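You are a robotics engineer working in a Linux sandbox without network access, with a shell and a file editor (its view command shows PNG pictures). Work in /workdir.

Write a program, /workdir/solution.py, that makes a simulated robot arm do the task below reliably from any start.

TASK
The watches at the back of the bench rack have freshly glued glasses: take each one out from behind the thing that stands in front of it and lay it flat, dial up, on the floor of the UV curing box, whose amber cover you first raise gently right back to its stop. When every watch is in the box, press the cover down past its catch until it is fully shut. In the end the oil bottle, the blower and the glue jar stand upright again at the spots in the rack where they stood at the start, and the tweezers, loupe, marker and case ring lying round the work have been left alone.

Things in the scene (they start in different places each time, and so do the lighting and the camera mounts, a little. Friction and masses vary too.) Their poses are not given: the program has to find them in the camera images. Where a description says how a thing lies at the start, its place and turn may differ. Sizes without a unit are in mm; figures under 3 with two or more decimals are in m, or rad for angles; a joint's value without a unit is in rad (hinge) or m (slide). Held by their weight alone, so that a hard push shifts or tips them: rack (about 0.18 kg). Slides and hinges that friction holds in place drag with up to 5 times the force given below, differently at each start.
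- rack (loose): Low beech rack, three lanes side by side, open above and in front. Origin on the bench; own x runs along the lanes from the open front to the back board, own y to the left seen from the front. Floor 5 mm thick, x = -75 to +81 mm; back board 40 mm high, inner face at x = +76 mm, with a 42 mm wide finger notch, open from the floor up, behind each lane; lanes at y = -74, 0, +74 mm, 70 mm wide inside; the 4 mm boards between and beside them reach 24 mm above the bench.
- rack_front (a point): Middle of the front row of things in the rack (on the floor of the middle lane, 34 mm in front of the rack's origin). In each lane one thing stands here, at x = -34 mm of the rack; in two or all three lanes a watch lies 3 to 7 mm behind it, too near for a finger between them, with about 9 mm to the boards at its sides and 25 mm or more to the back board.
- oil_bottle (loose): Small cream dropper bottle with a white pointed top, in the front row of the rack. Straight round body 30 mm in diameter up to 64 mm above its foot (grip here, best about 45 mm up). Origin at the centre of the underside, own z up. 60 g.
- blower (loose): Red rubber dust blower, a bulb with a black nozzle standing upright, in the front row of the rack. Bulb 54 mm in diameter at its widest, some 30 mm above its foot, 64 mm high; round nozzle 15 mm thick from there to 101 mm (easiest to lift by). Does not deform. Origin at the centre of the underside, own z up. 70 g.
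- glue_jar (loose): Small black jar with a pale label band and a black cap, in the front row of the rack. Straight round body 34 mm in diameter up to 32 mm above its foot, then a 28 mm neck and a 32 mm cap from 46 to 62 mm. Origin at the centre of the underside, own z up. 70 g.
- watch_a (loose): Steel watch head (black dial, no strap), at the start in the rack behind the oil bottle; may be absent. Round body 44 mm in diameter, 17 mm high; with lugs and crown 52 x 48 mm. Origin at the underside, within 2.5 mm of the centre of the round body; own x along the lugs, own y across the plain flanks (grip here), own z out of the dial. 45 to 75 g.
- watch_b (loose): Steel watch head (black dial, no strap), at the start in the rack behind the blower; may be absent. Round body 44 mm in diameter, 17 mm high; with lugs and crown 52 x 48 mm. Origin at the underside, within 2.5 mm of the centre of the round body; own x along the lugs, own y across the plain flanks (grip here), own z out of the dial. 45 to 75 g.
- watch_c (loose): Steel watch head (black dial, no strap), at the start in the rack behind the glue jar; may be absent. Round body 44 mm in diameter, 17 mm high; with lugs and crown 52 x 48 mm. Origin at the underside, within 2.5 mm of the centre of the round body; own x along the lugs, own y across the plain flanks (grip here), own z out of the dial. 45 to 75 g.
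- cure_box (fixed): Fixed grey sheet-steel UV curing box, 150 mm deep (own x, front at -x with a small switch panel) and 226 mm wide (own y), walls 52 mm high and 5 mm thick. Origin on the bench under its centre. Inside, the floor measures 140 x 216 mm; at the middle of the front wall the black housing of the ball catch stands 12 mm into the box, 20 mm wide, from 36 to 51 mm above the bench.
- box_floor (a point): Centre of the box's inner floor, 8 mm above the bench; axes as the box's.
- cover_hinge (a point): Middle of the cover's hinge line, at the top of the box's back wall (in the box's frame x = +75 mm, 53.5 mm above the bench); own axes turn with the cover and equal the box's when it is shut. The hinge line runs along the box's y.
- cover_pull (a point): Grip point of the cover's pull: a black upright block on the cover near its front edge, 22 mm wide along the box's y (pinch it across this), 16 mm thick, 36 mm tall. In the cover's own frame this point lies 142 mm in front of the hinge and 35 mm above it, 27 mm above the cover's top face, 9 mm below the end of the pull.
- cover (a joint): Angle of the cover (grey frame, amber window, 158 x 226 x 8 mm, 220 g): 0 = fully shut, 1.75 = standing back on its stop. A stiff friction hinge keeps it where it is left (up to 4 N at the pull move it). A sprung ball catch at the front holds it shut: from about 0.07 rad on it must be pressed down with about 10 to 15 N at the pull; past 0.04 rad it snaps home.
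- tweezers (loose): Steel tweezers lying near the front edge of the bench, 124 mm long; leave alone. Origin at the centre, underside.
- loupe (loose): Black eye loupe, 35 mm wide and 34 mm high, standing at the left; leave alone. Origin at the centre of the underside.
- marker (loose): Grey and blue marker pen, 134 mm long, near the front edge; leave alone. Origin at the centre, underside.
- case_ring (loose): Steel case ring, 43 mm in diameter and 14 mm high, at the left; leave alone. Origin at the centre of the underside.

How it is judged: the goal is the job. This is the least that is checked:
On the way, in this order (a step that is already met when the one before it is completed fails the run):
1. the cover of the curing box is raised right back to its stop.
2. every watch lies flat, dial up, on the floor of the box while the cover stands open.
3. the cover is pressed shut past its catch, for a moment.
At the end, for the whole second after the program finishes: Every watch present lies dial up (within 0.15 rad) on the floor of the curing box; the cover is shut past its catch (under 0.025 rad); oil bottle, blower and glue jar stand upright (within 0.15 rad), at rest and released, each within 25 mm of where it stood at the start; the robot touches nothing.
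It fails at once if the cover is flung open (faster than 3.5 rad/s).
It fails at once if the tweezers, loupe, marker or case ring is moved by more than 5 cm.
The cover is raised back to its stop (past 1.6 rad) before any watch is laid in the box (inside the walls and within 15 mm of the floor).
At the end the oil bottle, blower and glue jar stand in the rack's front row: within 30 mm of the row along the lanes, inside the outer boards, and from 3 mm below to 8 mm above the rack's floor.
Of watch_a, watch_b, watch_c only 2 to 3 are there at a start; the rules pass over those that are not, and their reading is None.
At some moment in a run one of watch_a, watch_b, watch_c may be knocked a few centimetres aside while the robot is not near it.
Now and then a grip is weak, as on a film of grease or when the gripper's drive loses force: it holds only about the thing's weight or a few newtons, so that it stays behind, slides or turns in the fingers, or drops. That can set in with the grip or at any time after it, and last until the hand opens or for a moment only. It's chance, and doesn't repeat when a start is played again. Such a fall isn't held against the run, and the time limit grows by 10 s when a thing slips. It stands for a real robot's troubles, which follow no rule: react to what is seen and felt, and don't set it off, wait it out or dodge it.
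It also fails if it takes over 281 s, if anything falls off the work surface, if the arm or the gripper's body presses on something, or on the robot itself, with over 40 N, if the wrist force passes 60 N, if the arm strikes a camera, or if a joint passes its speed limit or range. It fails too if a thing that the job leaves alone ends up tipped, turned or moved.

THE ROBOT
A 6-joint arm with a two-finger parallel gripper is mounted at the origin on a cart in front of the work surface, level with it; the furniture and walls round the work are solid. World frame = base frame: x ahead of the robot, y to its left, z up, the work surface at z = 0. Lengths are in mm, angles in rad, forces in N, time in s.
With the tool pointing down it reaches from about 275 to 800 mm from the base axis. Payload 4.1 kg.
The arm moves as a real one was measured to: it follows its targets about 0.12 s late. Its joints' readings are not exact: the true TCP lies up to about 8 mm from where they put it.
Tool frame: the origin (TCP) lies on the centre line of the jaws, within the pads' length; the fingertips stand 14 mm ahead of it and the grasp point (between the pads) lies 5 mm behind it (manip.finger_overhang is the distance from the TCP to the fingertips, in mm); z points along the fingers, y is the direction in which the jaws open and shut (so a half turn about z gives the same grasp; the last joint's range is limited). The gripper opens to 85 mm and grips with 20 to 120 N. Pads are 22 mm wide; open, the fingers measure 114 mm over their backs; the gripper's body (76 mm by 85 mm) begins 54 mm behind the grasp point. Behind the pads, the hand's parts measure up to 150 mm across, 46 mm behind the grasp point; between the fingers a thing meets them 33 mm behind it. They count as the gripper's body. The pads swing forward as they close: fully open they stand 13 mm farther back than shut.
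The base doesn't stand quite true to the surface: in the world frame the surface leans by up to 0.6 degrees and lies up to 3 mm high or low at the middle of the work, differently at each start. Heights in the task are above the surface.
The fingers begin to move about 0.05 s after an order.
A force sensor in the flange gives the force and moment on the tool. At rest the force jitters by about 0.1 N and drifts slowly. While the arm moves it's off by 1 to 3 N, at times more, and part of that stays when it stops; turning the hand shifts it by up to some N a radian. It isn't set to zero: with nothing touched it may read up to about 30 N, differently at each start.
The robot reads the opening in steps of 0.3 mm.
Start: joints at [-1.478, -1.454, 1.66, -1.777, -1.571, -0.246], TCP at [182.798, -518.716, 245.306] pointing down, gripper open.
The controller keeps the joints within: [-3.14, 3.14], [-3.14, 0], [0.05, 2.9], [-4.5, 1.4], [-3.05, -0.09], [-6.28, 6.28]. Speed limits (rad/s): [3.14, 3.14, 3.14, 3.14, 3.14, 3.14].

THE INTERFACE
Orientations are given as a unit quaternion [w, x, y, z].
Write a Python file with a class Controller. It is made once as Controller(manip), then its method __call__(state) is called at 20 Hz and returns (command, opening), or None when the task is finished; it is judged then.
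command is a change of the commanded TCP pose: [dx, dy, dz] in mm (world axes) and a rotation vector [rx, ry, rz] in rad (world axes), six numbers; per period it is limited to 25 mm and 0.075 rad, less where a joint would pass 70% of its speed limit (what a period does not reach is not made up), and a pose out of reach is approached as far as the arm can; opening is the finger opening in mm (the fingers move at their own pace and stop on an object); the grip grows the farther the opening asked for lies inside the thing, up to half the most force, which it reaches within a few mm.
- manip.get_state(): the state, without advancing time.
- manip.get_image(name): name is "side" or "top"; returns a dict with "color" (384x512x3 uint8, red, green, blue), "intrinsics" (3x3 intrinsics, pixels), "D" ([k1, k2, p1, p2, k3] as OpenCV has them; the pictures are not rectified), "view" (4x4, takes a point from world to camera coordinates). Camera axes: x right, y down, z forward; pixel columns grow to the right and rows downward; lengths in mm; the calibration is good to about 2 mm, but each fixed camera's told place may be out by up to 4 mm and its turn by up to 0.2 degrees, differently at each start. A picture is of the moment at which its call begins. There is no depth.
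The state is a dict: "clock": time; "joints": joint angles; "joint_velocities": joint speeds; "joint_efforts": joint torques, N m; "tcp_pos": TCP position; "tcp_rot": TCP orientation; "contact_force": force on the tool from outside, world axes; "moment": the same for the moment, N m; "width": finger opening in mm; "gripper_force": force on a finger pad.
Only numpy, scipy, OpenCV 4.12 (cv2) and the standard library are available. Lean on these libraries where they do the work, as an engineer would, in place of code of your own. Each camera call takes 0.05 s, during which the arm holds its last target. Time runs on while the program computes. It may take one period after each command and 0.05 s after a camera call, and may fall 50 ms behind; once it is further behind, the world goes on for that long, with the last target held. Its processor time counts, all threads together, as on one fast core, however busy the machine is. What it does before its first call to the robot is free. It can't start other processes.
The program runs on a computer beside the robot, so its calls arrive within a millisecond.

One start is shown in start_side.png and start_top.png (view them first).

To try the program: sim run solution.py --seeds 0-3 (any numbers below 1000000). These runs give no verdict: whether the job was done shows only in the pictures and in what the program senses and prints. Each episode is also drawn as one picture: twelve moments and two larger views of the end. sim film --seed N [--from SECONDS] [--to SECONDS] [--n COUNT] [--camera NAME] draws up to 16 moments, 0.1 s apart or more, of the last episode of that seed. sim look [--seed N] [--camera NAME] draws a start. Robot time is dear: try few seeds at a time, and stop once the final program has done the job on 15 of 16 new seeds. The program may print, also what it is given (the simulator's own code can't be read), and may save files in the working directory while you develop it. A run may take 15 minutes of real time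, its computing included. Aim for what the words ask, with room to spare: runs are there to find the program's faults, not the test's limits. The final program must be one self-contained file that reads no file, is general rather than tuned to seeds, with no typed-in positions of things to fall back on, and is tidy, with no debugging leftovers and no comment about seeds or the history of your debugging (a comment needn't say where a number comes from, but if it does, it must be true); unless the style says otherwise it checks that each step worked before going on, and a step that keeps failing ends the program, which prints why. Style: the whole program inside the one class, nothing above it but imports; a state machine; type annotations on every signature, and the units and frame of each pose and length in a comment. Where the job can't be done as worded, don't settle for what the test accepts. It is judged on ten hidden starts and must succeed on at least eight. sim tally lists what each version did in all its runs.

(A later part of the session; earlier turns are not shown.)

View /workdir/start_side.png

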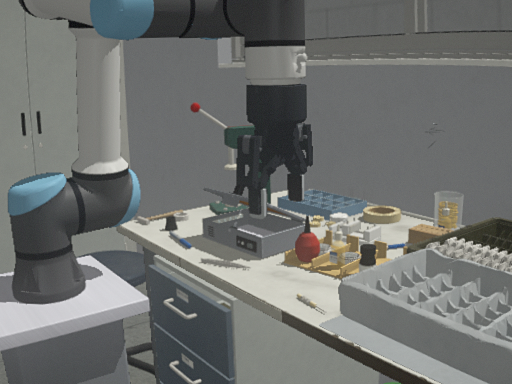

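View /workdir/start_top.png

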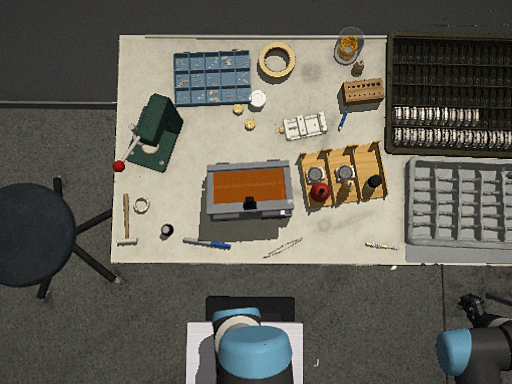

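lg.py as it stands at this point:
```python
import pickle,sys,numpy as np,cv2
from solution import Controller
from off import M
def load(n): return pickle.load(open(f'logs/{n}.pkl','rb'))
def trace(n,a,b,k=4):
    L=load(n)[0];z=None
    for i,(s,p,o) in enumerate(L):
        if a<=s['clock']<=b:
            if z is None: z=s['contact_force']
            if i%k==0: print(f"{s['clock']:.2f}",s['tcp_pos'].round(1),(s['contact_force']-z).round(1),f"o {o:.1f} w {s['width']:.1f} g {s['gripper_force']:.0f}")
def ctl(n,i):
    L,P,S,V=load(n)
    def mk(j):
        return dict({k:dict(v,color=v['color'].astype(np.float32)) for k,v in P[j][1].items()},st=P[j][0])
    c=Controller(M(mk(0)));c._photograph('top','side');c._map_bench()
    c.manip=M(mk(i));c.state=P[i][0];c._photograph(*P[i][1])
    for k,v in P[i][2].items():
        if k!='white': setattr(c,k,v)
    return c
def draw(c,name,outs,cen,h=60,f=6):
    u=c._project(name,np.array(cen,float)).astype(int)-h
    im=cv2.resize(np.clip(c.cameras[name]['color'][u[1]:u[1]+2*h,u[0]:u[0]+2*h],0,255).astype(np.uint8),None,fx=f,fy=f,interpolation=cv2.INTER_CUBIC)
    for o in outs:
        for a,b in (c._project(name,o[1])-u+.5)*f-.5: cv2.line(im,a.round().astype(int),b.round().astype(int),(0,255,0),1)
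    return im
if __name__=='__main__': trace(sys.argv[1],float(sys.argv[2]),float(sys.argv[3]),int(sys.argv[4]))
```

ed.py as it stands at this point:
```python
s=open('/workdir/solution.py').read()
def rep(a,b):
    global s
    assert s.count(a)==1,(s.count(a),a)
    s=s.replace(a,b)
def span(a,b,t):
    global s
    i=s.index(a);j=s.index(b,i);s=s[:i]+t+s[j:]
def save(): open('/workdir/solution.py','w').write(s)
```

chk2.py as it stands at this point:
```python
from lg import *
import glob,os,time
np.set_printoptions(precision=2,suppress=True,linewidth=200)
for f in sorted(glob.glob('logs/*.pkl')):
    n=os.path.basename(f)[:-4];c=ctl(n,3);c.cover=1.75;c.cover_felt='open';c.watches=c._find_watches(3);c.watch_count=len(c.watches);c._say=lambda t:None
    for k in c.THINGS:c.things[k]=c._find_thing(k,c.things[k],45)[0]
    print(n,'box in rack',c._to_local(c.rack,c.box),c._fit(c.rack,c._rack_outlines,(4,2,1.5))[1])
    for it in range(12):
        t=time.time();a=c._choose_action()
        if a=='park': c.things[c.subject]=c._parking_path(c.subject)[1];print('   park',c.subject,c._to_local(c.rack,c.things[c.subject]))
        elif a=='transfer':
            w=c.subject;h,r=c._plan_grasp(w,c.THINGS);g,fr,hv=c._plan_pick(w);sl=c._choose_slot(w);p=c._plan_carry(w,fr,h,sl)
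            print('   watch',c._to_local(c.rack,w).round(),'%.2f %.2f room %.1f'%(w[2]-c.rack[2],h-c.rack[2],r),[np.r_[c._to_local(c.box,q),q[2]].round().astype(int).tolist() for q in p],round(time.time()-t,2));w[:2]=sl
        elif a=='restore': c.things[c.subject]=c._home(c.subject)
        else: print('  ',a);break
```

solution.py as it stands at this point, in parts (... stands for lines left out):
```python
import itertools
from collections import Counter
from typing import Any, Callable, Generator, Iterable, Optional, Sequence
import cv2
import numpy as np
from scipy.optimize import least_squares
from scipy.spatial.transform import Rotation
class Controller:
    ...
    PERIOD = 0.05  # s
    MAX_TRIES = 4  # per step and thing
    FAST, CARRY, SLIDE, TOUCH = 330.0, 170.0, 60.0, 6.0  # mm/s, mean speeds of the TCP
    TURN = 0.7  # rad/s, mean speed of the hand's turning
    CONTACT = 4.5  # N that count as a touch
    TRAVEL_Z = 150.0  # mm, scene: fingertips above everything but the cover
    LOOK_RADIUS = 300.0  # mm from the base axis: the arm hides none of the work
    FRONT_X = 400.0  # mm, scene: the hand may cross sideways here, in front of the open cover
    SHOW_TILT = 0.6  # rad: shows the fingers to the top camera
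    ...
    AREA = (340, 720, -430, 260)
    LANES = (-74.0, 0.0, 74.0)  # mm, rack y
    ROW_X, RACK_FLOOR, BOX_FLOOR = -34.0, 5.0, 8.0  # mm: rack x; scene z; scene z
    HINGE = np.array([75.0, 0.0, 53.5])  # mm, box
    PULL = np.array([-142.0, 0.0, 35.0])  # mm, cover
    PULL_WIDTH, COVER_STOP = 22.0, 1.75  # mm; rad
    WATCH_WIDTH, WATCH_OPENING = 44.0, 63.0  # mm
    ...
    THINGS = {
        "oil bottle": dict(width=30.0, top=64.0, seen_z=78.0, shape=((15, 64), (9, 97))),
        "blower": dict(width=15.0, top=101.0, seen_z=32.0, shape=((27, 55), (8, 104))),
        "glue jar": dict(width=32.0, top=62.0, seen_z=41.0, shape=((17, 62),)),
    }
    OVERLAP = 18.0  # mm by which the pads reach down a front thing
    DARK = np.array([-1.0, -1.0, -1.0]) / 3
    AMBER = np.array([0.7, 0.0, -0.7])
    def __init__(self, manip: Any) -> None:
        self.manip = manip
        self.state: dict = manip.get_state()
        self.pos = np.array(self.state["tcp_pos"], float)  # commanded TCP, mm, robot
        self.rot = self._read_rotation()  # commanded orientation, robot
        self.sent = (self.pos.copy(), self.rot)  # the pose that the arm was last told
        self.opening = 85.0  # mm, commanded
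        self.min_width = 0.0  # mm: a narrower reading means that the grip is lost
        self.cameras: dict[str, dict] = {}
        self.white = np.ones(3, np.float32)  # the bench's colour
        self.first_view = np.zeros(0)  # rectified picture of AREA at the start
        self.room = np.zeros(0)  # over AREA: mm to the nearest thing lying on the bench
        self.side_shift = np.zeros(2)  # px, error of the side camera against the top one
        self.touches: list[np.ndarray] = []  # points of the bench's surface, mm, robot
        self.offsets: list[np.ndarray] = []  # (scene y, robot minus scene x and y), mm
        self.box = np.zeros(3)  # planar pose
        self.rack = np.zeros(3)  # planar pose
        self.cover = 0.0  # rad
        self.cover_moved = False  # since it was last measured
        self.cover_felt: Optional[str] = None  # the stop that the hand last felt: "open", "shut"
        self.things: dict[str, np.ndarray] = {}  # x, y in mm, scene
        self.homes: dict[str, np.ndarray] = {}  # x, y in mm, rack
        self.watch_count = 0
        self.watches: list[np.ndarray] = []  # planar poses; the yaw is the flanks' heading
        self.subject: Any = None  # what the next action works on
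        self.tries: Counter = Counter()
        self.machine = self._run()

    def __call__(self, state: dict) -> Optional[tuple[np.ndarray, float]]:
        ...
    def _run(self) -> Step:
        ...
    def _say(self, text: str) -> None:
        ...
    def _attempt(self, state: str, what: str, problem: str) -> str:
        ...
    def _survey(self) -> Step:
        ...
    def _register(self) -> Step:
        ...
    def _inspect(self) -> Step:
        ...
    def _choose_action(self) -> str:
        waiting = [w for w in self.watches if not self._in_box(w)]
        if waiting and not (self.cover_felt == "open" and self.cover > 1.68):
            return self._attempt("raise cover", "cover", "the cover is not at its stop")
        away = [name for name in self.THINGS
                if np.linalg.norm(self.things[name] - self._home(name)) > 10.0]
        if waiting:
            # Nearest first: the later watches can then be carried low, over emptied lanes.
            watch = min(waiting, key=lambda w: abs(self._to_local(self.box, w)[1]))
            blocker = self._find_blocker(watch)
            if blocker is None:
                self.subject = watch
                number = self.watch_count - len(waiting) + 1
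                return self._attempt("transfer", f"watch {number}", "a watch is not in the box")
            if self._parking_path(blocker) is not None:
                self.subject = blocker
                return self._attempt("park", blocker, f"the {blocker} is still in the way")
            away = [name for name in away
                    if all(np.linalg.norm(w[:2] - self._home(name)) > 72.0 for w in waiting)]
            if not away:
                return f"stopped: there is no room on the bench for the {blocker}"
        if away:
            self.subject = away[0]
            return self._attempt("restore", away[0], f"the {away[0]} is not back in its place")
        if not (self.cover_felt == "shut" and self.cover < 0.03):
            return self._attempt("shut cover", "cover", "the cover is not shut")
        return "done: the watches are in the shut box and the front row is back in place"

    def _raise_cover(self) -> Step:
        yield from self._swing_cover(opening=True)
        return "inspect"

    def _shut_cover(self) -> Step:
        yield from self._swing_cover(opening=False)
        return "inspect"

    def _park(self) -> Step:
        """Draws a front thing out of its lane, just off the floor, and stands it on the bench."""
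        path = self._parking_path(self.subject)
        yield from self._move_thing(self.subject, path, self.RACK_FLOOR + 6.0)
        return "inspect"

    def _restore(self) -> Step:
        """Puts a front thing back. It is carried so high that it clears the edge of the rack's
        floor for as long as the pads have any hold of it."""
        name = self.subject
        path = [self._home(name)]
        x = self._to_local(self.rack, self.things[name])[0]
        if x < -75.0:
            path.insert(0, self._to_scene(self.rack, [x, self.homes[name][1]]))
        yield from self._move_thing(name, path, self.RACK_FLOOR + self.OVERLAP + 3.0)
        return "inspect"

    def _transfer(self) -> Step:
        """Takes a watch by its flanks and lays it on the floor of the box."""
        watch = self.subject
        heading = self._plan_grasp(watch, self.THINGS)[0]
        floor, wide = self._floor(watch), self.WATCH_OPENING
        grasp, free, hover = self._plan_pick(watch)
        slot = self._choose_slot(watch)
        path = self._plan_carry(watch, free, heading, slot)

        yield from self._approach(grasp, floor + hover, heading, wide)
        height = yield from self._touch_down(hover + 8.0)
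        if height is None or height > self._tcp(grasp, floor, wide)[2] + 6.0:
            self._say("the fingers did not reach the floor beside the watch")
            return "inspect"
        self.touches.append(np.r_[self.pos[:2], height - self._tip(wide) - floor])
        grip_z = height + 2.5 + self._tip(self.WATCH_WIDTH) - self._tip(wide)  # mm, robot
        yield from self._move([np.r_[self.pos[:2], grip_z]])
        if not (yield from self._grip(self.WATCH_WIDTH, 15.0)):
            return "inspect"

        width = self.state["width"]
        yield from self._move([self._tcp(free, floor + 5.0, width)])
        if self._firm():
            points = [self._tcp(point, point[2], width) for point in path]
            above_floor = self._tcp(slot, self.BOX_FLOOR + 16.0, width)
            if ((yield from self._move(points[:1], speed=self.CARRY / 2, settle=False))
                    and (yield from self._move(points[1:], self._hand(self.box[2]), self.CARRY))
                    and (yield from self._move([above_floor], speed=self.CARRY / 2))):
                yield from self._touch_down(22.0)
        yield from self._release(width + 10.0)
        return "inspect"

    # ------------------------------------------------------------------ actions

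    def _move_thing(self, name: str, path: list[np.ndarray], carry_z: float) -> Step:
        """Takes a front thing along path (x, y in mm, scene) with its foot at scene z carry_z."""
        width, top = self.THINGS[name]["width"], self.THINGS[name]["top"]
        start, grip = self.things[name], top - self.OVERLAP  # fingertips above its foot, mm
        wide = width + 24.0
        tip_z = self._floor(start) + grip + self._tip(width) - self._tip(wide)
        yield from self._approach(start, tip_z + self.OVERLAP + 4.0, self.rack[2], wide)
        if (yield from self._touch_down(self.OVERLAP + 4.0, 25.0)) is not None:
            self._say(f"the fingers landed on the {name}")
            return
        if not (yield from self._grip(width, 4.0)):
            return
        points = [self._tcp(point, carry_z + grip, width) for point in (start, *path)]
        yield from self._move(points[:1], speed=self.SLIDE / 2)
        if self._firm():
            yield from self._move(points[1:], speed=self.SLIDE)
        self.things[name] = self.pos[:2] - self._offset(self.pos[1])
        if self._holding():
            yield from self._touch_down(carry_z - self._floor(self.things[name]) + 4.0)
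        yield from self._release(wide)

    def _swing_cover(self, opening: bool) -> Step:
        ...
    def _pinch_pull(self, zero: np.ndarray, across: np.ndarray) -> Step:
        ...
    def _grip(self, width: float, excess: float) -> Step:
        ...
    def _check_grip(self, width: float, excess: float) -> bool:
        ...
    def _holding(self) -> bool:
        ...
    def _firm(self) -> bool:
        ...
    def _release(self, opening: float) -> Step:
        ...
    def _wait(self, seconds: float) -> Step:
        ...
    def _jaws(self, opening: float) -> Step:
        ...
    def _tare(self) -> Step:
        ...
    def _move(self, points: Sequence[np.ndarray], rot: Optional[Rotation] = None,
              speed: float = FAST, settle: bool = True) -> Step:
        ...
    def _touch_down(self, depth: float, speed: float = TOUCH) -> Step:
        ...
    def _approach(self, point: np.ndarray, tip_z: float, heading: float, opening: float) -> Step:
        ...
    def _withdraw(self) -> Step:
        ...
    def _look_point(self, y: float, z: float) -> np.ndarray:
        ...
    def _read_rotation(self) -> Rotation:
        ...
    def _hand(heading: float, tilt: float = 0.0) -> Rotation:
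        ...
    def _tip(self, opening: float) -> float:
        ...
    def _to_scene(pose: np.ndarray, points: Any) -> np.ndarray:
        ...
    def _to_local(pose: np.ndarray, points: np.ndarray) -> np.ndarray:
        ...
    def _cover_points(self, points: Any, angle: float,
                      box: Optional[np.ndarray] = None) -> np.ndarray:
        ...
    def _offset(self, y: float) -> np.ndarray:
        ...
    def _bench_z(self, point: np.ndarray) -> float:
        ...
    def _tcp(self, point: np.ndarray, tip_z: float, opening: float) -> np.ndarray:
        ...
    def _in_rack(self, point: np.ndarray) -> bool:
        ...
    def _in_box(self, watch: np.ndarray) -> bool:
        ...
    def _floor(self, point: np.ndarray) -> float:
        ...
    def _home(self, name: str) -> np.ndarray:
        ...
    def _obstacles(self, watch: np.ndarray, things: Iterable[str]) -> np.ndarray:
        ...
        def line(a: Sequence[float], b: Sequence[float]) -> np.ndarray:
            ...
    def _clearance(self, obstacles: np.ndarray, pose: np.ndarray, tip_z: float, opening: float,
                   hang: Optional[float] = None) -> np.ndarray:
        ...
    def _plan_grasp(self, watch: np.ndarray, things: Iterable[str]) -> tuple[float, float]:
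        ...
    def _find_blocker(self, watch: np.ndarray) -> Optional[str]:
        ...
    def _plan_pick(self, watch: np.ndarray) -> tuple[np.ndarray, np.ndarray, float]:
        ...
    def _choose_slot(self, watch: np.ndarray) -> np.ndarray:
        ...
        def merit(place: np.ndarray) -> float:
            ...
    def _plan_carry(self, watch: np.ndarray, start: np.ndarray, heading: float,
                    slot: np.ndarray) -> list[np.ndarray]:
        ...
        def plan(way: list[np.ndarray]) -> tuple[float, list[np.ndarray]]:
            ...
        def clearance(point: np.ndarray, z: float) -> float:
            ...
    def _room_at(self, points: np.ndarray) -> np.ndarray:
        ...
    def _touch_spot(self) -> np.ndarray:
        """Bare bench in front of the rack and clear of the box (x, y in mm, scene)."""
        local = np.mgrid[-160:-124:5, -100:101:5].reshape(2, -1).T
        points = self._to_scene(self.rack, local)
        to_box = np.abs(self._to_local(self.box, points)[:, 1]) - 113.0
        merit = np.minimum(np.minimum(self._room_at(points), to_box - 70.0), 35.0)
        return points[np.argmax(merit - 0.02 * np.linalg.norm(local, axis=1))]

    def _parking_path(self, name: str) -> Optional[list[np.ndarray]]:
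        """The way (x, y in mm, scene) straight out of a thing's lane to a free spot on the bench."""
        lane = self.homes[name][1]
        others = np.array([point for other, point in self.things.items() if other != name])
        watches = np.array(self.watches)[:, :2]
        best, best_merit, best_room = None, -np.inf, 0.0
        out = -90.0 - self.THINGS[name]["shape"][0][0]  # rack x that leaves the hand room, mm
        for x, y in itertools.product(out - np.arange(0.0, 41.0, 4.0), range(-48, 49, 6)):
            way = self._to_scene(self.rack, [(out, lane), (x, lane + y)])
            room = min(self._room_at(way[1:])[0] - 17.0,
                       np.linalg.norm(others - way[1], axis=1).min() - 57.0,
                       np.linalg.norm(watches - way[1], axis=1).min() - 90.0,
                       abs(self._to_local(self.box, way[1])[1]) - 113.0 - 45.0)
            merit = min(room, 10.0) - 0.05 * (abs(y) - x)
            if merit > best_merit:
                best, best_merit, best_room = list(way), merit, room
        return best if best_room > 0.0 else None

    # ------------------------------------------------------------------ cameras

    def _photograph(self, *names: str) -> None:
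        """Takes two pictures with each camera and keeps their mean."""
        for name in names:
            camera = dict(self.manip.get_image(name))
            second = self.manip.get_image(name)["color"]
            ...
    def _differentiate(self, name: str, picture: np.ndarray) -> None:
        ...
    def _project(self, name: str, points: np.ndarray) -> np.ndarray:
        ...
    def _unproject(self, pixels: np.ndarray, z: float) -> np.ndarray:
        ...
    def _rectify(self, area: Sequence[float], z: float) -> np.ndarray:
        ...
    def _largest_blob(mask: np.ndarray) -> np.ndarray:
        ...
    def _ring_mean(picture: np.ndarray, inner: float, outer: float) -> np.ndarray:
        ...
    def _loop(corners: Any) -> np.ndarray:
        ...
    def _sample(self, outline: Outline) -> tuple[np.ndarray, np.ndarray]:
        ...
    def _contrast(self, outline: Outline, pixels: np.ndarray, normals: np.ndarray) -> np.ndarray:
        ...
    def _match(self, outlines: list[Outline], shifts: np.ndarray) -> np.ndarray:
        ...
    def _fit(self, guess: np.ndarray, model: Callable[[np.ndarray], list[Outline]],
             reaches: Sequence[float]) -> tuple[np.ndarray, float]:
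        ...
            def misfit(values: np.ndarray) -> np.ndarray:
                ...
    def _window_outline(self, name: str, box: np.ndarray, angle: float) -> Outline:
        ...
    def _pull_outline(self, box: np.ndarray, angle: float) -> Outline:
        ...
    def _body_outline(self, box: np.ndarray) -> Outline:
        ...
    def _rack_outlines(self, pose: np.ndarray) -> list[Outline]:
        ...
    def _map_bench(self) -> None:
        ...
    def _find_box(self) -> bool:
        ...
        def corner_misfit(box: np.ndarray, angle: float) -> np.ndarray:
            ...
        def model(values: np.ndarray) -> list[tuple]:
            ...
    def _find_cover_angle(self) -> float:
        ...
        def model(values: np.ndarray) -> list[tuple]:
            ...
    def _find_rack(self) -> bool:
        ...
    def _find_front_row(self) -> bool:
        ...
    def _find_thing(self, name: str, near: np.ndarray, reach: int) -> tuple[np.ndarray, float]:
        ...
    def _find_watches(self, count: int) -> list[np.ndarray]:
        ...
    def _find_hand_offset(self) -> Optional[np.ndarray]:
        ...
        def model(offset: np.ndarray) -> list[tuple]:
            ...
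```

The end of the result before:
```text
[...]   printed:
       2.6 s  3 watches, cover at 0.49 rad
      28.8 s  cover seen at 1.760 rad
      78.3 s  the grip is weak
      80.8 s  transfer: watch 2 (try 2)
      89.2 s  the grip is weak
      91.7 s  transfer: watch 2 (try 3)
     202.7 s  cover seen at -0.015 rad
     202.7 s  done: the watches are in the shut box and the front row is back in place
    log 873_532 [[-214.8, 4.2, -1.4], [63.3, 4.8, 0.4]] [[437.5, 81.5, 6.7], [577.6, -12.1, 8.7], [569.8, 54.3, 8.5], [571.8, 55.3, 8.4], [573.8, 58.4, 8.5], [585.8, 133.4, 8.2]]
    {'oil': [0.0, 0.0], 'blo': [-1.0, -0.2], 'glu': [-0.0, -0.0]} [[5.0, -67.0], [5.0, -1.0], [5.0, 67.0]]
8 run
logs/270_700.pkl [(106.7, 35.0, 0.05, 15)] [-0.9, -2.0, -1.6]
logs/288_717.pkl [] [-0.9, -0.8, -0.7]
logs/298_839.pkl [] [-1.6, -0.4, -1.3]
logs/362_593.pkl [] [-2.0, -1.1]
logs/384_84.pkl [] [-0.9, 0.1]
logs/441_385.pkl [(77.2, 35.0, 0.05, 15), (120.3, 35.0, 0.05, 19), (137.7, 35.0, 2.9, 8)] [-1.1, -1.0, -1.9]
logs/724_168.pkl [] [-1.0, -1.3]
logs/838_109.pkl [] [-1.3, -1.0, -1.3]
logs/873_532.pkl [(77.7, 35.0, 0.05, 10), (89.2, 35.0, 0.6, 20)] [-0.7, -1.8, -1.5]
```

```bash
cd /workdir; python3 lg.py 441_385 136.8 139.6 2; python3 - <<'E'
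from lg import *
T=[]
for n,i in (('384_84',3),('384_84',7),('838_109',3),('838_109',4),('441_385',9),('441_385',10)):
    c=ctl(n,i);o=np.clip(c._rectify(c.AREA,0)*190,0,255).astype(np.uint8)
    if i==3:o[c.room==0]=(255,0,255)
    T.append(o[20:,30:-20]);print(load(n)[1][i][0]['clock'],{k:c._to_local(c.rack,v).round() for k,v in c.things.items()},[c._to_local(c.rack,w).round() for w in c._find_watches(3)])
cv2.imwrite('z.png',cv2.resize(np.vstack([np.hstack(T[i:i+2]) for i in(0,2,4)]),None,fx=1.4,fy=1.4)[...,::-1])
print(load('384_84')[2])
E
```

View /workdir/z.png

```text
136.82 [ 594.8 -230.3   92.5] [0. 0. 0.] o 35.0 w 42.1 g 61
136.93 [ 584.  -210.1   92.5] [ 1.1 -1.6 -0.9] o 35.0 w 42.1 g 61
137.03 [ 573.4 -190.2   92.4] [0.7 0.6 0.2] o 35.0 w 42.1 g 61
137.12 [ 563.6 -172.    92.3] [-0.9  0.2  0.3] o 35.0 w 42.1 g 61
137.22 [ 555.2 -156.3   92.2] [1.  0.7 0.6] o 35.0 w 42.1 g 61
137.32 [ 548.8 -143.7   92.1] [ 0.1 -0.1  1.2] o 35.0 w 42.1 g 61
137.43 [ 544.8 -129.7   92. ] [-0.3 -0.8 -0.1] o 35.0 w 42.1 g 61
137.53 [ 543.3 -111.6   91.9] [-0.5 -1.2  0.4] o 35.0 w 42.1 g 61
137.62 [542.6 -89.5  91.7] [ 1.1 -0.8  0.8] o 35.0 w 42.7 g 51
137.72 [542.  -66.4  91.6] [ 1.5 -0.5  1.6] o 35.0 w 44.2 g 4
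137.82 [541.4 -46.6  91.5] [1.6 0.7 1.1] o 35.0 w 41.4 g 61
137.93 [541.  -34.5  91.4] [0.7 0.9 0.3] o 35.0 w 41.4 g 61
138.03 [540.9 -31.   91.4] [-0.   0.2  0.8] o 35.0 w 41.4 g 61
138.12 [540.8 -30.5  91.4] [0.2 0.2 0.4] o 35.0 w 41.4 g 61
138.22 [540.8 -30.4  91.3] [ 0.2 -0.1  0.8] o 35.0 w 41.4 g 61
138.32 [541.  -30.4  89.6] [ 0.8 -0.4  1.7] o 35.0 w 41.4 g 61
138.43 [541.  -30.4  82.9] [ 0.6 -0.5  1.4] o 35.0 w 41.4 g 61
138.53 [541.  -30.4  72.3] [0.8 0.2 1.8] o 35.0 w 41.4 g 61
138.62 [540.9 -30.4  60.2] [-0.6 -0.5  0.4] o 35.0 w 41.4 g 61
138.72 [540.7 -30.4  49.7] [ 1.2  0.1 -0.2] o 35.0 w 41.4 g 61
138.82 [540.7 -30.4  44. ] [-0.3  0.1 -0.1] o 35.0 w 41.4 g 61
138.93 [540.7 -30.4  42.5] [0.3 0.1 1. ] o 35.0 w 41.4 g 61
139.03 [540.8 -30.4  42.4] [0.1 0.3 0.7] o 35.0 w 41.4 g 61
139.12 [540.8 -30.4  42.3] [0.2 0.2 0.6] o 35.0 w 41.4 g 61
139.22 [540.8 -30.4  42.3] [0.4 0.3 0.8] o 35.0 w 41.4 g 61
139.32 [540.8 -30.4  42.2] [0.3 0.4 0.7] o 35.0 w 41.4 g 61
139.43 [540.8 -30.4  41.8] [0.8 0.1 0.9] o 35.0 w 41.4 g 61
139.53 [540.8 -30.4  41.2] [1.1 0.2 1.2] o 35.0 w 41.4 g 61
28.0167 {'oil bottle': array([-35., -73.]), 'blower': array([-34.,  77.]), 'glue jar': array([-37.,  -1.])} [array([19., 81.]), array([  8., -73.]), array([6., 2.])]
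85.7833 {'oil bottle': array([-105.,  -73.]), 'blower': array([-34.,  77.]), 'glue jar': array([-107.,   -7.])} [array([ -35., -374.]), array([ -42., -441.]), array([19., 81.])]
28.0417 {'oil bottle': array([-35., -72.]), 'blower': array([-32.,  76.]), 'glue jar': array([-38.,  -0.])} [array([  8., -73.]), array([11.,  2.]), array([23., 79.])]
41.7167 {'oil bottle': array([-35., -72.]), 'blower': array([-117.,   88.]), 'glue jar': array([-38.,  -0.])} [array([  8., -73.]), array([11.,  2.]), array([-35.,  69.])]
109.1167 {'oil bottle': array([-105.,  -73.]), 'blower': array([-116.,    3.]), 'glue jar': array([-107.,   80.])} [array([ 38., -80.]), array([ 23., 272.]), array([ 37., 335.])]
123.6 {'oil bottle': array([-104.,  -72.]), 'blower': array([-116.,    3.]), 'glue jar': array([-107.,   80.])} [array([ 39., -80.]), array([ 23., 272.]), array([ 37., 335.])]
[(2.6, '3 watches, cover at 0.57 rad'), (10.6167, 'raise cover: cover'), (28.0167, 'cover seen at 1.760 rad'), (28.0167, 'park: oil bottle'), (40.3167, 'transfer: watch 1'), (57.2917, 'park: glue jar'), (68.5417, 'transfer: watch 2'), (85.7833, 'restore: oil bottle'), (98.9333, 'restore: glue jar'), (111.6333, 'stopped: there is no room on the bench for the blower')]
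```

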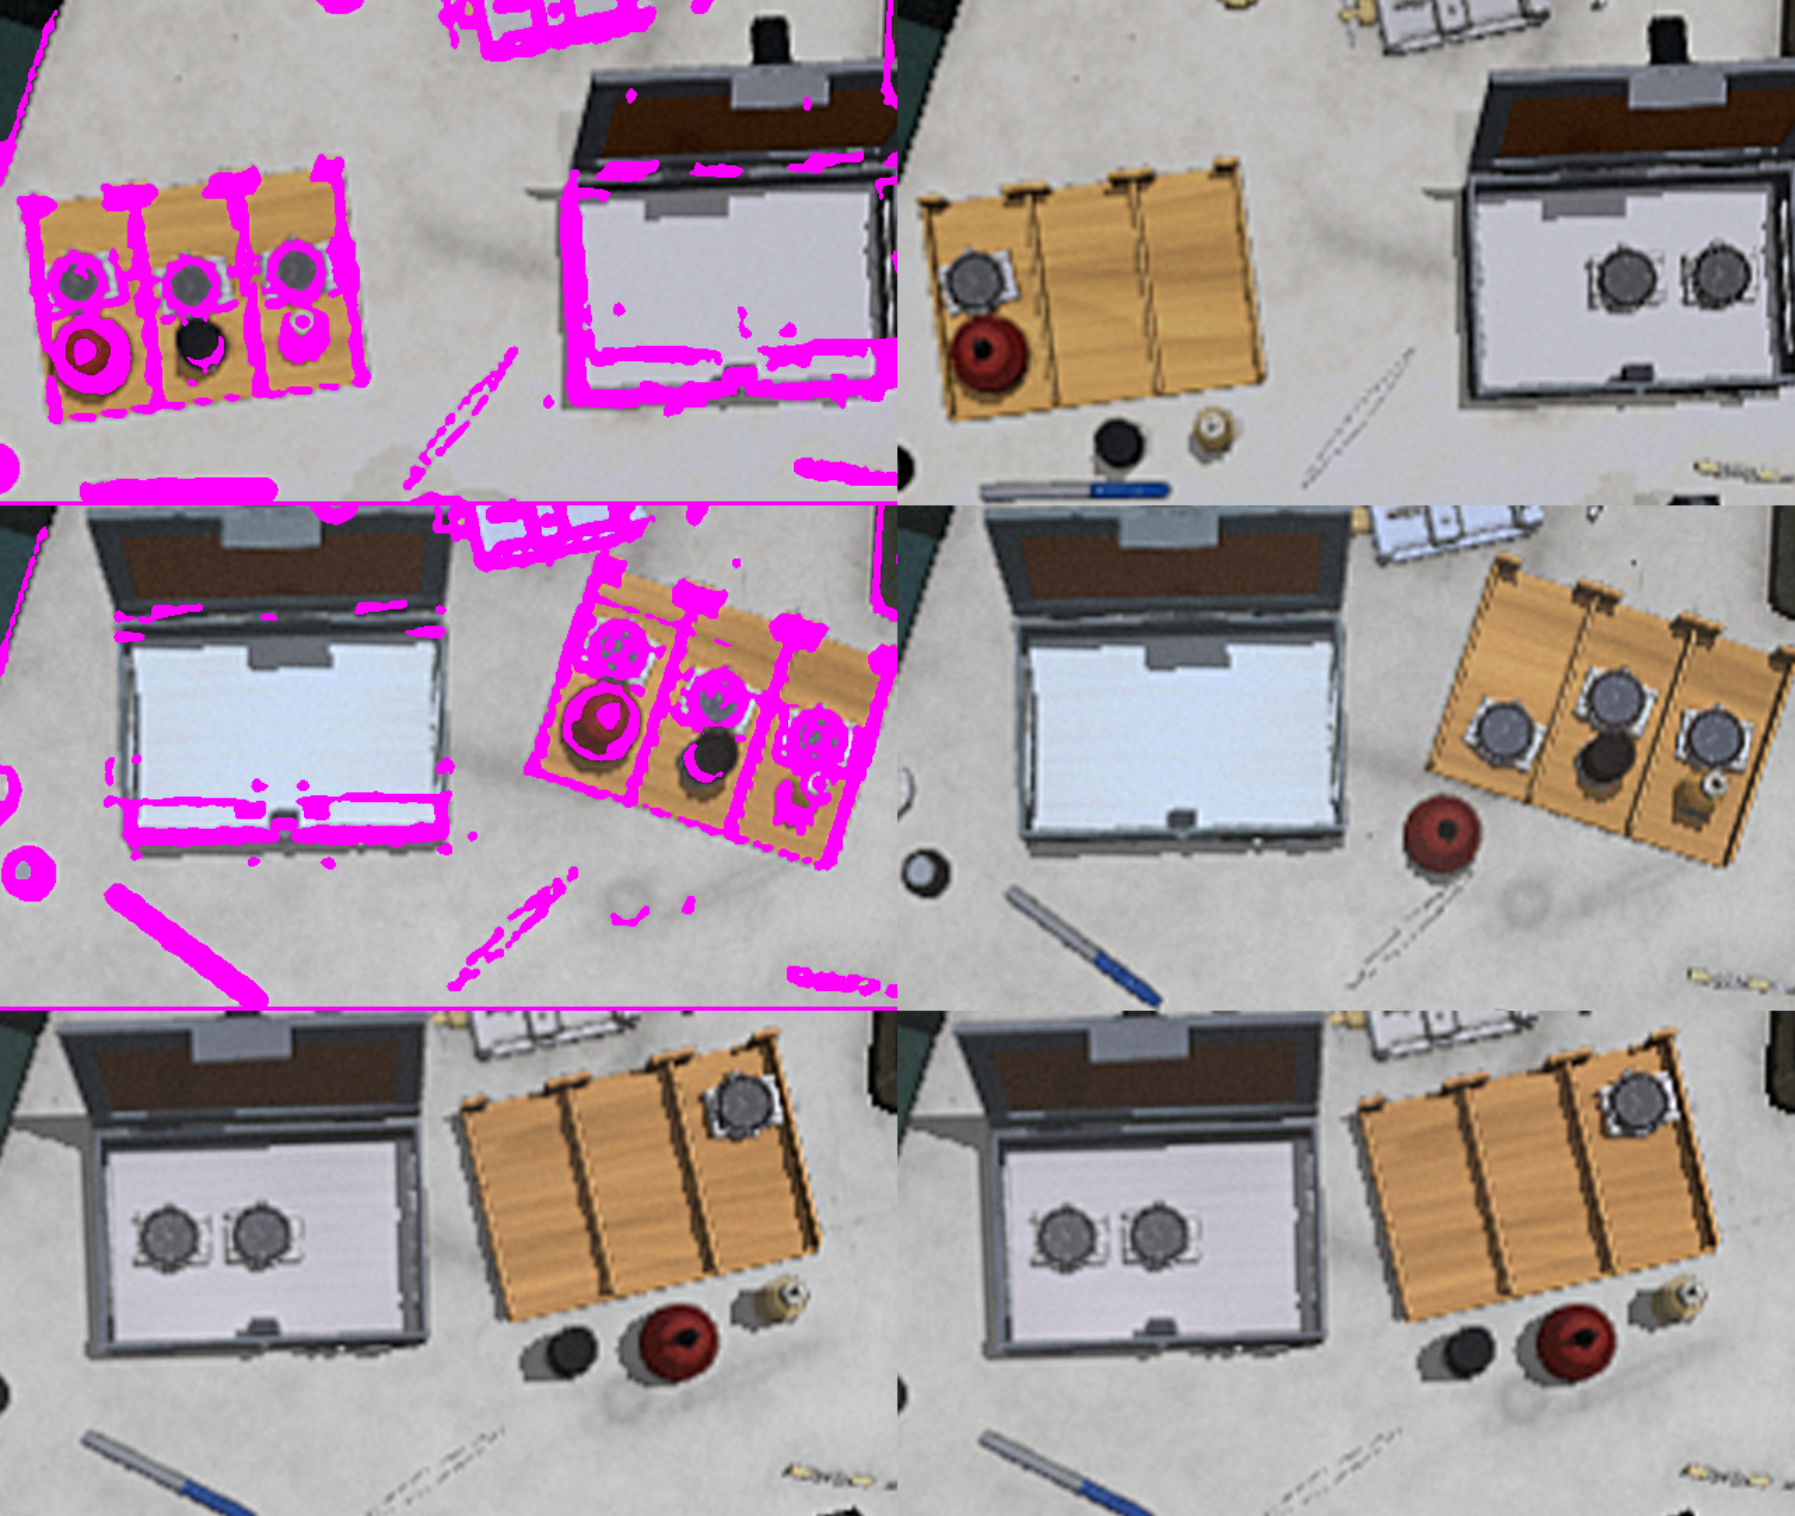

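```bash
cd /workdir; python3 - <<'E'
from ed import *
span('    def _parking_path(','    # ------------------------------------------------------------------ cameras','''    def _way(self, name: str, start: np.ndarray, goal: np.ndarray) -> np.ndarray:
        """Corners (x, y in mm, scene) of a front thing's way from start to goal: lanes are left
        and entered lengthways, and the way across runs just in front of the rack."""
        (start_x, start_y), (goal_x, goal_y) = self._to_local(self.rack, np.array([start, goal]))
        if abs(goal_y - start_y) < 7.0:
            return np.array([start, goal])
        x = min(max(start_x, goal_x), -83.0 - self.THINGS[name]["shape"][0][0])
        return np.vstack([start, self._to_scene(self.rack, [(x, start_y), (x, goal_y)]), goal])

    @staticmethod
    def _along(way: np.ndarray) -> np.ndarray:
        """Points spread along each leg of a way."""
        return np.linspace(way[:-1], way[1:], 12).reshape(-1, 2)

    def _parking_spot(self, name: str) -> Optional[np.ndarray]:
        """The nearest spot (x, y in mm, scene) in front of or beside the rack where a thing can
        stand clear of everything, including the hand at the watches; None if there is none."""
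        radius = self.THINGS[name]["shape"][0][0]
        here = self._to_local(self.rack, self.things[name])
        local = np.mgrid[-151:-40:4, -204:205:6].reshape(2, -1).T + [0.0, here[1]]
        spots = self._to_scene(self.rack, local)
        to_rack = np.maximum(-75.0 - local[:, 0], np.abs(local[:, 1]) - 113.0)
        to_box = (np.abs(self._to_local(self.box, spots)) - [75.0, 113.0]).max(axis=1)
        rooms = [self._room_at(spots) - 19.0, to_rack - radius - 4.0, to_box - 50.0]
        rooms += [np.linalg.norm(spots - w[:2], axis=1) - 70.0 - radius for w in self.watches]
        room = np.min(rooms, axis=0)
        merit = np.minimum(room, 9.0) - 0.06 * np.abs(local - here).sum(axis=1)
        others = np.array([point for other, point in self.things.items() if other != name])
        for index in np.argsort(-merit):
            if room[index] > 0.0:
                points = self._along(self._way(name, self.things[name], spots[index]))
                if np.linalg.norm(points[12:, None] - others, axis=2).min(initial=99.0) > 58.0:
                    return spots[index]
        return None

''')
rep('''                if np.linalg.norm(points[12:, None] - others, axis=2).min(initial=99.0) > 58.0:''','''                gaps = np.linalg.norm(points[:, None] - others, axis=2)
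                if np.all(gaps > np.minimum(58.0, gaps[0] - 1.0)):''')
span('    def _park(','    def _transfer','''    def _park(self) -> Step:
        """Draws a front thing out of its lane and stands it on the bench. It is carried just off
        the floor unless the way leads over something."""
        name = self.subject
        way = self._way(name, self.things[name], self._parking_spot(name))
        points = [point for point in self._along(way) if not self._in_rack(point)]
        clear = self._room_at(np.array(points[2:])).min() > 19.0
        self.order.remove(name)
        self.order.insert(0, name)
        yield from self._move_thing(name, way, self.LOW_CARRY if clear else self.HIGH_CARRY)
        return "inspect"

    def _restore(self) -> Step:
        """Puts a front thing back where it stood."""
        name = self.subject
        way = self._way(name, self.things[name], self._home(name))
        yield from self._move_thing(name, way, self.HIGH_CARRY)
        return "inspect"

''')
rep('''        points = [point for point in self._along(way) if not self._in_rack(point)]
        clear = self._room_at(np.array(points[2:])).min() > 19.0
''','''        points = self._along(way)
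        points = points[self._to_local(self.rack, points)[:, 0] < -95.0]
        clear = np.all(self._room_at(points) > 19.0)
''')
rep('''    def _move_thing(self, name: str, path: list[np.ndarray], carry_z: float) -> Step:
        """Takes a front thing along path (x, y''','''    def _move_thing(self, name: str, way: np.ndarray, carry_z: float) -> Step:
        """Takes a front thing along way (x, y''')
rep("for point in (start, *path)]","for point in way]")
rep("self._parking_path(blocker) is not None","self._parking_spot(blocker) is not None")
rep('''        away = [name for name in self.THINGS
''','''        away = [name for name in self.order
''')
rep('''        self.watch_count = 0
''','''        self.order = list(self.THINGS)  # for putting back: the last one parked goes first
        self.watch_count = 0
''')
rep('''    DARK = ''','''    # Scene z in mm of a carried front thing's foot. At the greater one it clears the edge of the
    # rack's floor for as long as the pads have any hold of it.
    LOW_CARRY, HIGH_CARRY = 11.0, 26.0
    DARK = ''')
save()
E
python3 - <<'E'
s=open('chk2.py').read()
s=s.replace("c.things[c.subject]=c._parking_path(c.subject)[1];print('   park',c.subject,c._to_local(c.rack,c.things[c.subject]))","sp=c._parking_spot(c.subject);wy=c._way(c.subject,c.things[c.subject],sp);c.things[c.subject]=sp;print('   park',c.subject,c._to_local(c.rack,wy).round().tolist(),c._room_at(sp[None]),round(time.time()-t,2))").replace("'logs/*.pkl'","'logs/[38]*.pkl'").replace("print('   watch'","0 and print('   watch'").replace("elif a=='restore':","elif a=='restore': print('   restore');c.things[c.subject]=c._home(c.subject)\n        elif 0:")
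open('chk2.py','w').write(s)
E
cp old/509_333.pkl logs/309_333.pkl; cp old/332_220.pkl logs/; python3 chk2.py; rm logs/309_333.pkl logs/332_220.pkl
cat > inj.py <<'E'

_D=Controller
class Controller(_D):
    MAX_TRIES=6
    def _plan_carry(s,*a):
        p=super()._plan_carry(*a)
        if not hasattr(s,'rng'): s.rng=np.random.default_rng(int(abs(s.L[0][0]['contact_force'][0])*1000));s.k=0
        n=max(v for (a_,b),v in s.tries.items() if a_=='transfer' and b==f"watch {s.watch_count-sum(not s._in_box(w) for w in s.watches)+1}")
        s.trig=(p[0][:2],s.rng.uniform(.03,.85)*np.linalg.norm(p[-1][:2]-p[0][:2])) if n==1 else None
        return p
    def _restore(s):
        yield
        return 'test over'
    def __call__(s,st):
        r=super().__call__(st)
        if r is not None and getattr(s,'trig',None) and s.min_width>0 and np.linalg.norm(s.pos[:2]-s._offset(s.pos[1])-s.trig[0])>s.trig[1]:
            s.trig=None;s.k=5;s._say(f'DROP rack {s._to_local(s.rack,s.pos).round()} box {s._to_local(s.box,s.pos).round()} z {s.pos[2]:.0f}')
        if r is not None and getattr(s,'k',0)>0: s.k-=1;return r[0],46.
        return r
E
mv logs/* old/; cat solution.py tail.py inj.py > dev2.py; sim run dev2.py --seeds 16,19,21,22,23,14 | grep -v -e 's  park: [a-z ]*$' -e 'cover' -e drawn
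```

```text
309_333 box in rack [ 97.97 273.27] 0.875
   park blower [[-36.0, 71.0], [-115.0, 77.0]] [27.78] 0.01
   park oil bottle [[-34.0, 3.0], [-103.0, 3.0]] [22.97] 0.01
   restore
   restore
   shut cover
332_220 box in rack [ 68.22 304.88] 1.0
   park oil bottle [[-32.0, 78.0], [-98.0, 78.0], [-98.0, 60.0], [-103.0, 60.0]] [28.] 0.01
   park glue jar [[-35.0, 2.0], [-99.0, -4.0]] [20.59] 0.05
   park blower [[-33.0, -70.0], [-115.0, -70.0]] [32.17] 0.02
   restore
   restore
   restore
   shut cover
362_593 box in rack [-24.95 333.46] 1.0
   park blower [[-33.0, 77.0], [-110.0, 77.0], [-110.0, 155.0], [-55.0, 155.0]] [40.79] 0.02
   park oil bottle [[-36.0, -71.0], [-103.0, -71.0]] [28.] 0.01
   restore
   restore
   shut cover
384_84 box in rack [ -38.82 -373.83] 1.0
   park oil bottle [[-35.0, -73.0], [-107.0, -73.0]] [30.18] 0.01
   park glue jar [[-37.0, -1.0], [-103.0, -1.0]] [26.] 0.01
   park blower [[-34.0, 77.0], [-110.0, 77.0], [-110.0, 161.0], [-51.0, 161.0]] [32.59] 0.01
   restore
   restore
   restore
   shut cover
838_109 box in rack [-104.86  284.67] 1.0
   park blower [[-32.0, 76.0], [-110.0, 76.0], [-110.0, 88.0], [-115.0, 88.0]] [30.39] 0.01
   park glue jar [[-38.0, -0.0], [-107.0, -0.0]] [29.38] 0.01
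   park oil bottle [[-35.0, -72.0], [-107.0, -72.0]] [30.56] 0.02
   restore
   restore
   restore
   shut cover
873_532 box in rack [  51.37 -273.46] 1.0
   park blower [[-35.0, -74.0], [-115.0, -74.0]] [41.17] 0.02
   park glue jar [[-37.0, -0.0], [-107.0, -0.0]] [31.17] 0.02
   park oil bottle [[-36.0, 73.0], [-107.0, 73.0]] [29.2] 0.02
   restore
   restore
   restore
   shut cover
seed 16: ran (151.16 s, 1.46 s of it while the program computed)
  peaks (forces smoothed over 0.04 s; joint_speed as a share of its limit): {'wrist_N': 24.13, 'joint_speed': 0.47}
  printed:
      40.4 s  transfer: watch 1
      48.6 s  the grip is weak
      51.0 s  transfer: watch 1 (try 2)
      59.3 s  the grip is weak
      61.6 s  transfer: watch 1 (try 3)
      89.6 s  transfer: watch 2
      99.0 s  DROP rack [  3. -83.] box [ 15. 293.] z 66
      99.3 s  the grip was lost
     101.5 s  transfer: watch 2 (try 2)
     134.6 s  transfer: watch 3
     144.2 s  DROP rack [ 10. -35.] box [ 18. 341.] z 65
     144.6 s  the grip was lost
     146.8 s  inspect: watches
     147.3 s  inspect: watches (try 2)
     147.7 s  inspect: watches (try 3)
     148.2 s  inspect: watches (try 4)
     148.6 s  inspect: watches (try 5)
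     149.1 s  inspect: watches (try 6)
     149.6 s  stopped: a watch is not seen lying dial up after 6 tries
    log 384_84 [[-286.8, 5.2, -0.4], [88.9, 7.3, 1.7]] [[374.8, -21.0, 7.2], [510.9, 19.3, 7.7], [510.9, 19.3, 7.7], [510.9, 17.3, 7.7], [501.3, 93.7, 7.3], [499.8, 8.2, 7.7], [503.3, 173.7, 7.2]]
    {'oil': [-73.0, 0.9], 'blo': [-14.0, 87.7], 'glu': [-67.2, 0.9]} [[4.0, -67.0], [3.0, -1.0]]
seed 19: ran (148.16 s, 1.11 s of it while the program computed)
  peaks (forces smoothed over 0.04 s; joint_speed as a share of its limit): {'wrist_N': 18.68, 'joint_speed': 0.45}
  printed:
      41.7 s  transfer: watch 1
      52.1 s  DROP rack [-106.  271.] box [  6. -44.] z 89
      52.5 s  the grip was lost
      66.4 s  transfer: watch 2
      76.5 s  DROP rack [-71. 157.] box [   6. -163.] z 67
      76.9 s  the grip was lost
      79.2 s  transfer: watch 2 (try 2)
     115.0 s  transfer: watch 3
     125.8 s  DROP rack [-70. 169.] box [  11. -152.] z 90
     126.2 s  the grip was lost
     128.4 s  transfer: watch 3 (try 2)
     146.6 s  restore: blower
     146.8 s  test over
    log 288_717 [[-229.6, 2.7, -9.6], [105.2, 3.2, -4.3]] [[459.1, -134.2, 4.0], [584.8, -175.6, 5.7], [571.7, -236.6, 5.4], [532.0, -52.7, 5.6], [556.7, -316.6, 5.0], [521.0, -42.5, 5.5]]
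    {'oil': [-69.7, 2.4], 'blo': [-6.0, -88.8], 'glu': [-71.9, 1.1]} [[-9.0, -19.0], [2.0, -74.0], [3.0, 37.0]]
seed 21: ran (57.34 s, 0.64 s of it while the program computed)
  peaks (forces smoothed over 0.04 s; joint_speed as a share of its limit): {'wrist_N': 17.65, 'joint_speed': 0.37}
  printed:
      40.3 s  transfer: watch 1
      50.4 s  DROP rack [ 20. 164.] box [  20. -105.] z 92
      50.8 s  the grip was lost
      53.1 s  inspect: watches
      53.6 s  inspect: watches (try 2)
      54.0 s  inspect: watches (try 3)
      54.5 s  inspect: watches (try 4)
      55.0 s  inspect: watches (try 5)
      55.4 s  inspect: watches (try 6)
      55.9 s  stopped: a watch is not seen lying dial up after 6 tries
    log 441_385 [[-226.7, 1.9, -7.4], [41.7, 1.7, -5.9]] [[459.9, -284.1, 8.5], [567.8, -156.0, 7.1]]
    {'oil': [-0.0, 0.3], 'blo': [-0.4, -0.7], 'glu': [-70.0, 1.2]} [[86.0, -341.0], [53.0, -262.0]]
seed 22: ran (144.72 s, 1.38 s of it while the program computed)
  peaks (forces smoothed over 0.04 s; joint_speed as a share of its limit): {'wrist_N': 22.61, 'joint_speed': 0.42}
  printed:
      43.5 s  transfer: watch 1
      54.2 s  DROP rack [111. 279.] box [ 8. 16.] z 89
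      54.6 s  the grip was lost
      68.5 s  transfer: watch 2
      78.4 s  DROP rack [ 33. 125.] box [   8. -156.] z 89
      78.8 s  the grip was lost
      81.1 s  transfer: watch 2 (try 2)
      92.6 s  the grip is weak
      95.1 s  transfer: watch 2 (try 3)
     126.6 s  transfer: watch 3
     137.7 s  DROP rack [ 80. 218.] box [  8. -53.] z 89
     138.1 s  the grip was lost
     140.3 s  inspect: watches
     140.8 s  inspect: watches (try 2)
     141.3 s  inspect: watches (try 3)
     141.8 s  inspect: watches (try 4)
     142.2 s  inspect: watches (try 5)
     142.7 s  inspect: watches (try 6)
     143.2 s  stopped: a watch is not seen lying dial up after 6 tries
    log 270_700 [[-251.9, 4.8, -2.7], [33.0, 5.6, -0.1]] [[427.6, -297.1, 4.8], [541.0, -178.0, 4.1], [555.8, -250.7, 4.5], [521.2, -108.4, 4.0], [519.2, -108.4, 4.0], [584.8, -318.7, 5.0]]
    {'oil': [-67.8, 1.6], 'blo': [-115.2, 1.2], 'glu': [-71.7, -0.3]} [[-3.0, -62.0], [-8.0, 12.0]]
seed 23: ran (82.72 s, 0.82 s of it while the program computed)
  peaks (forces smoothed over 0.04 s; joint_speed as a share of its limit): {'wrist_N': 21.94, 'joint_speed': 0.45}
  printed:
      41.5 s  transfer: watch 1
      51.6 s  DROP rack [  57. -276.] box [ 5. -3.] z 94
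      52.0 s  the grip was lost
      65.8 s  transfer: watch 2
      75.7 s  DROP rack [  38. -147.] box [  1. 126.] z 94
      76.1 s  the grip was lost
      78.4 s  inspect: watches
      78.9 s  inspect: watches (try 2)
      79.4 s  inspect: watches (try 3)
      79.8 s  inspect: watches (try 4)
      80.3 s  inspect: watches (try 5)
      80.8 s  inspect: watches (try 6)
      81.2 s  stopped: a watch is not seen lying dial up after 6 tries
    log 873_532 [[-214.8, 4.3, -1.4], [63.3, 4.8, 0.4]] [[437.5, 81.5, 6.7], [577.6, -12.1, 8.7], [569.7, 54.3, 8.5]]
    {'oil': [0.2, -0.2], 'blo': [-80.5, 0.2], 'glu': [-70.3, 0.4]} [[-9.0, -12.0], [-3.0, 348.0]]
seed 14: ran (56.56 s, 0.81 s of it while the program computed)
  peaks (forces smoothed over 0.04 s; joint_speed as a share of its limit): {'wrist_N': 21.14, 'joint_speed': 0.39}
  printed:
      40.6 s  transfer: watch 1
      49.6 s  DROP rack [-12.  94.] box [  35. -194.] z 65
      50.0 s  the grip was lost
      52.4 s  inspect: watches
      52.9 s  inspect: watches (try 2)
      53.3 s  inspect: watches (try 3)
      53.8 s  inspect: watches (try 4)
      54.2 s  inspect: watches (try 5)
      54.6 s  inspect: watches (try 6)
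      55.1 s  stopped: a watch is not seen lying dial up after 6 tries
    log 422_310 [[-222.4, 6.1, -8.3], [68.2, 7.1, -5.5]] [[457.8, -223.8, 5.4], [602.3, -153.5, 6.8]]
    {'oil': [0.0, -0.1], 'blo': [-0.1, -0.1], 'glu': [-73.1, -0.1]} [[74.0, -355.0], [79.0, -278.0]]
6 run
```

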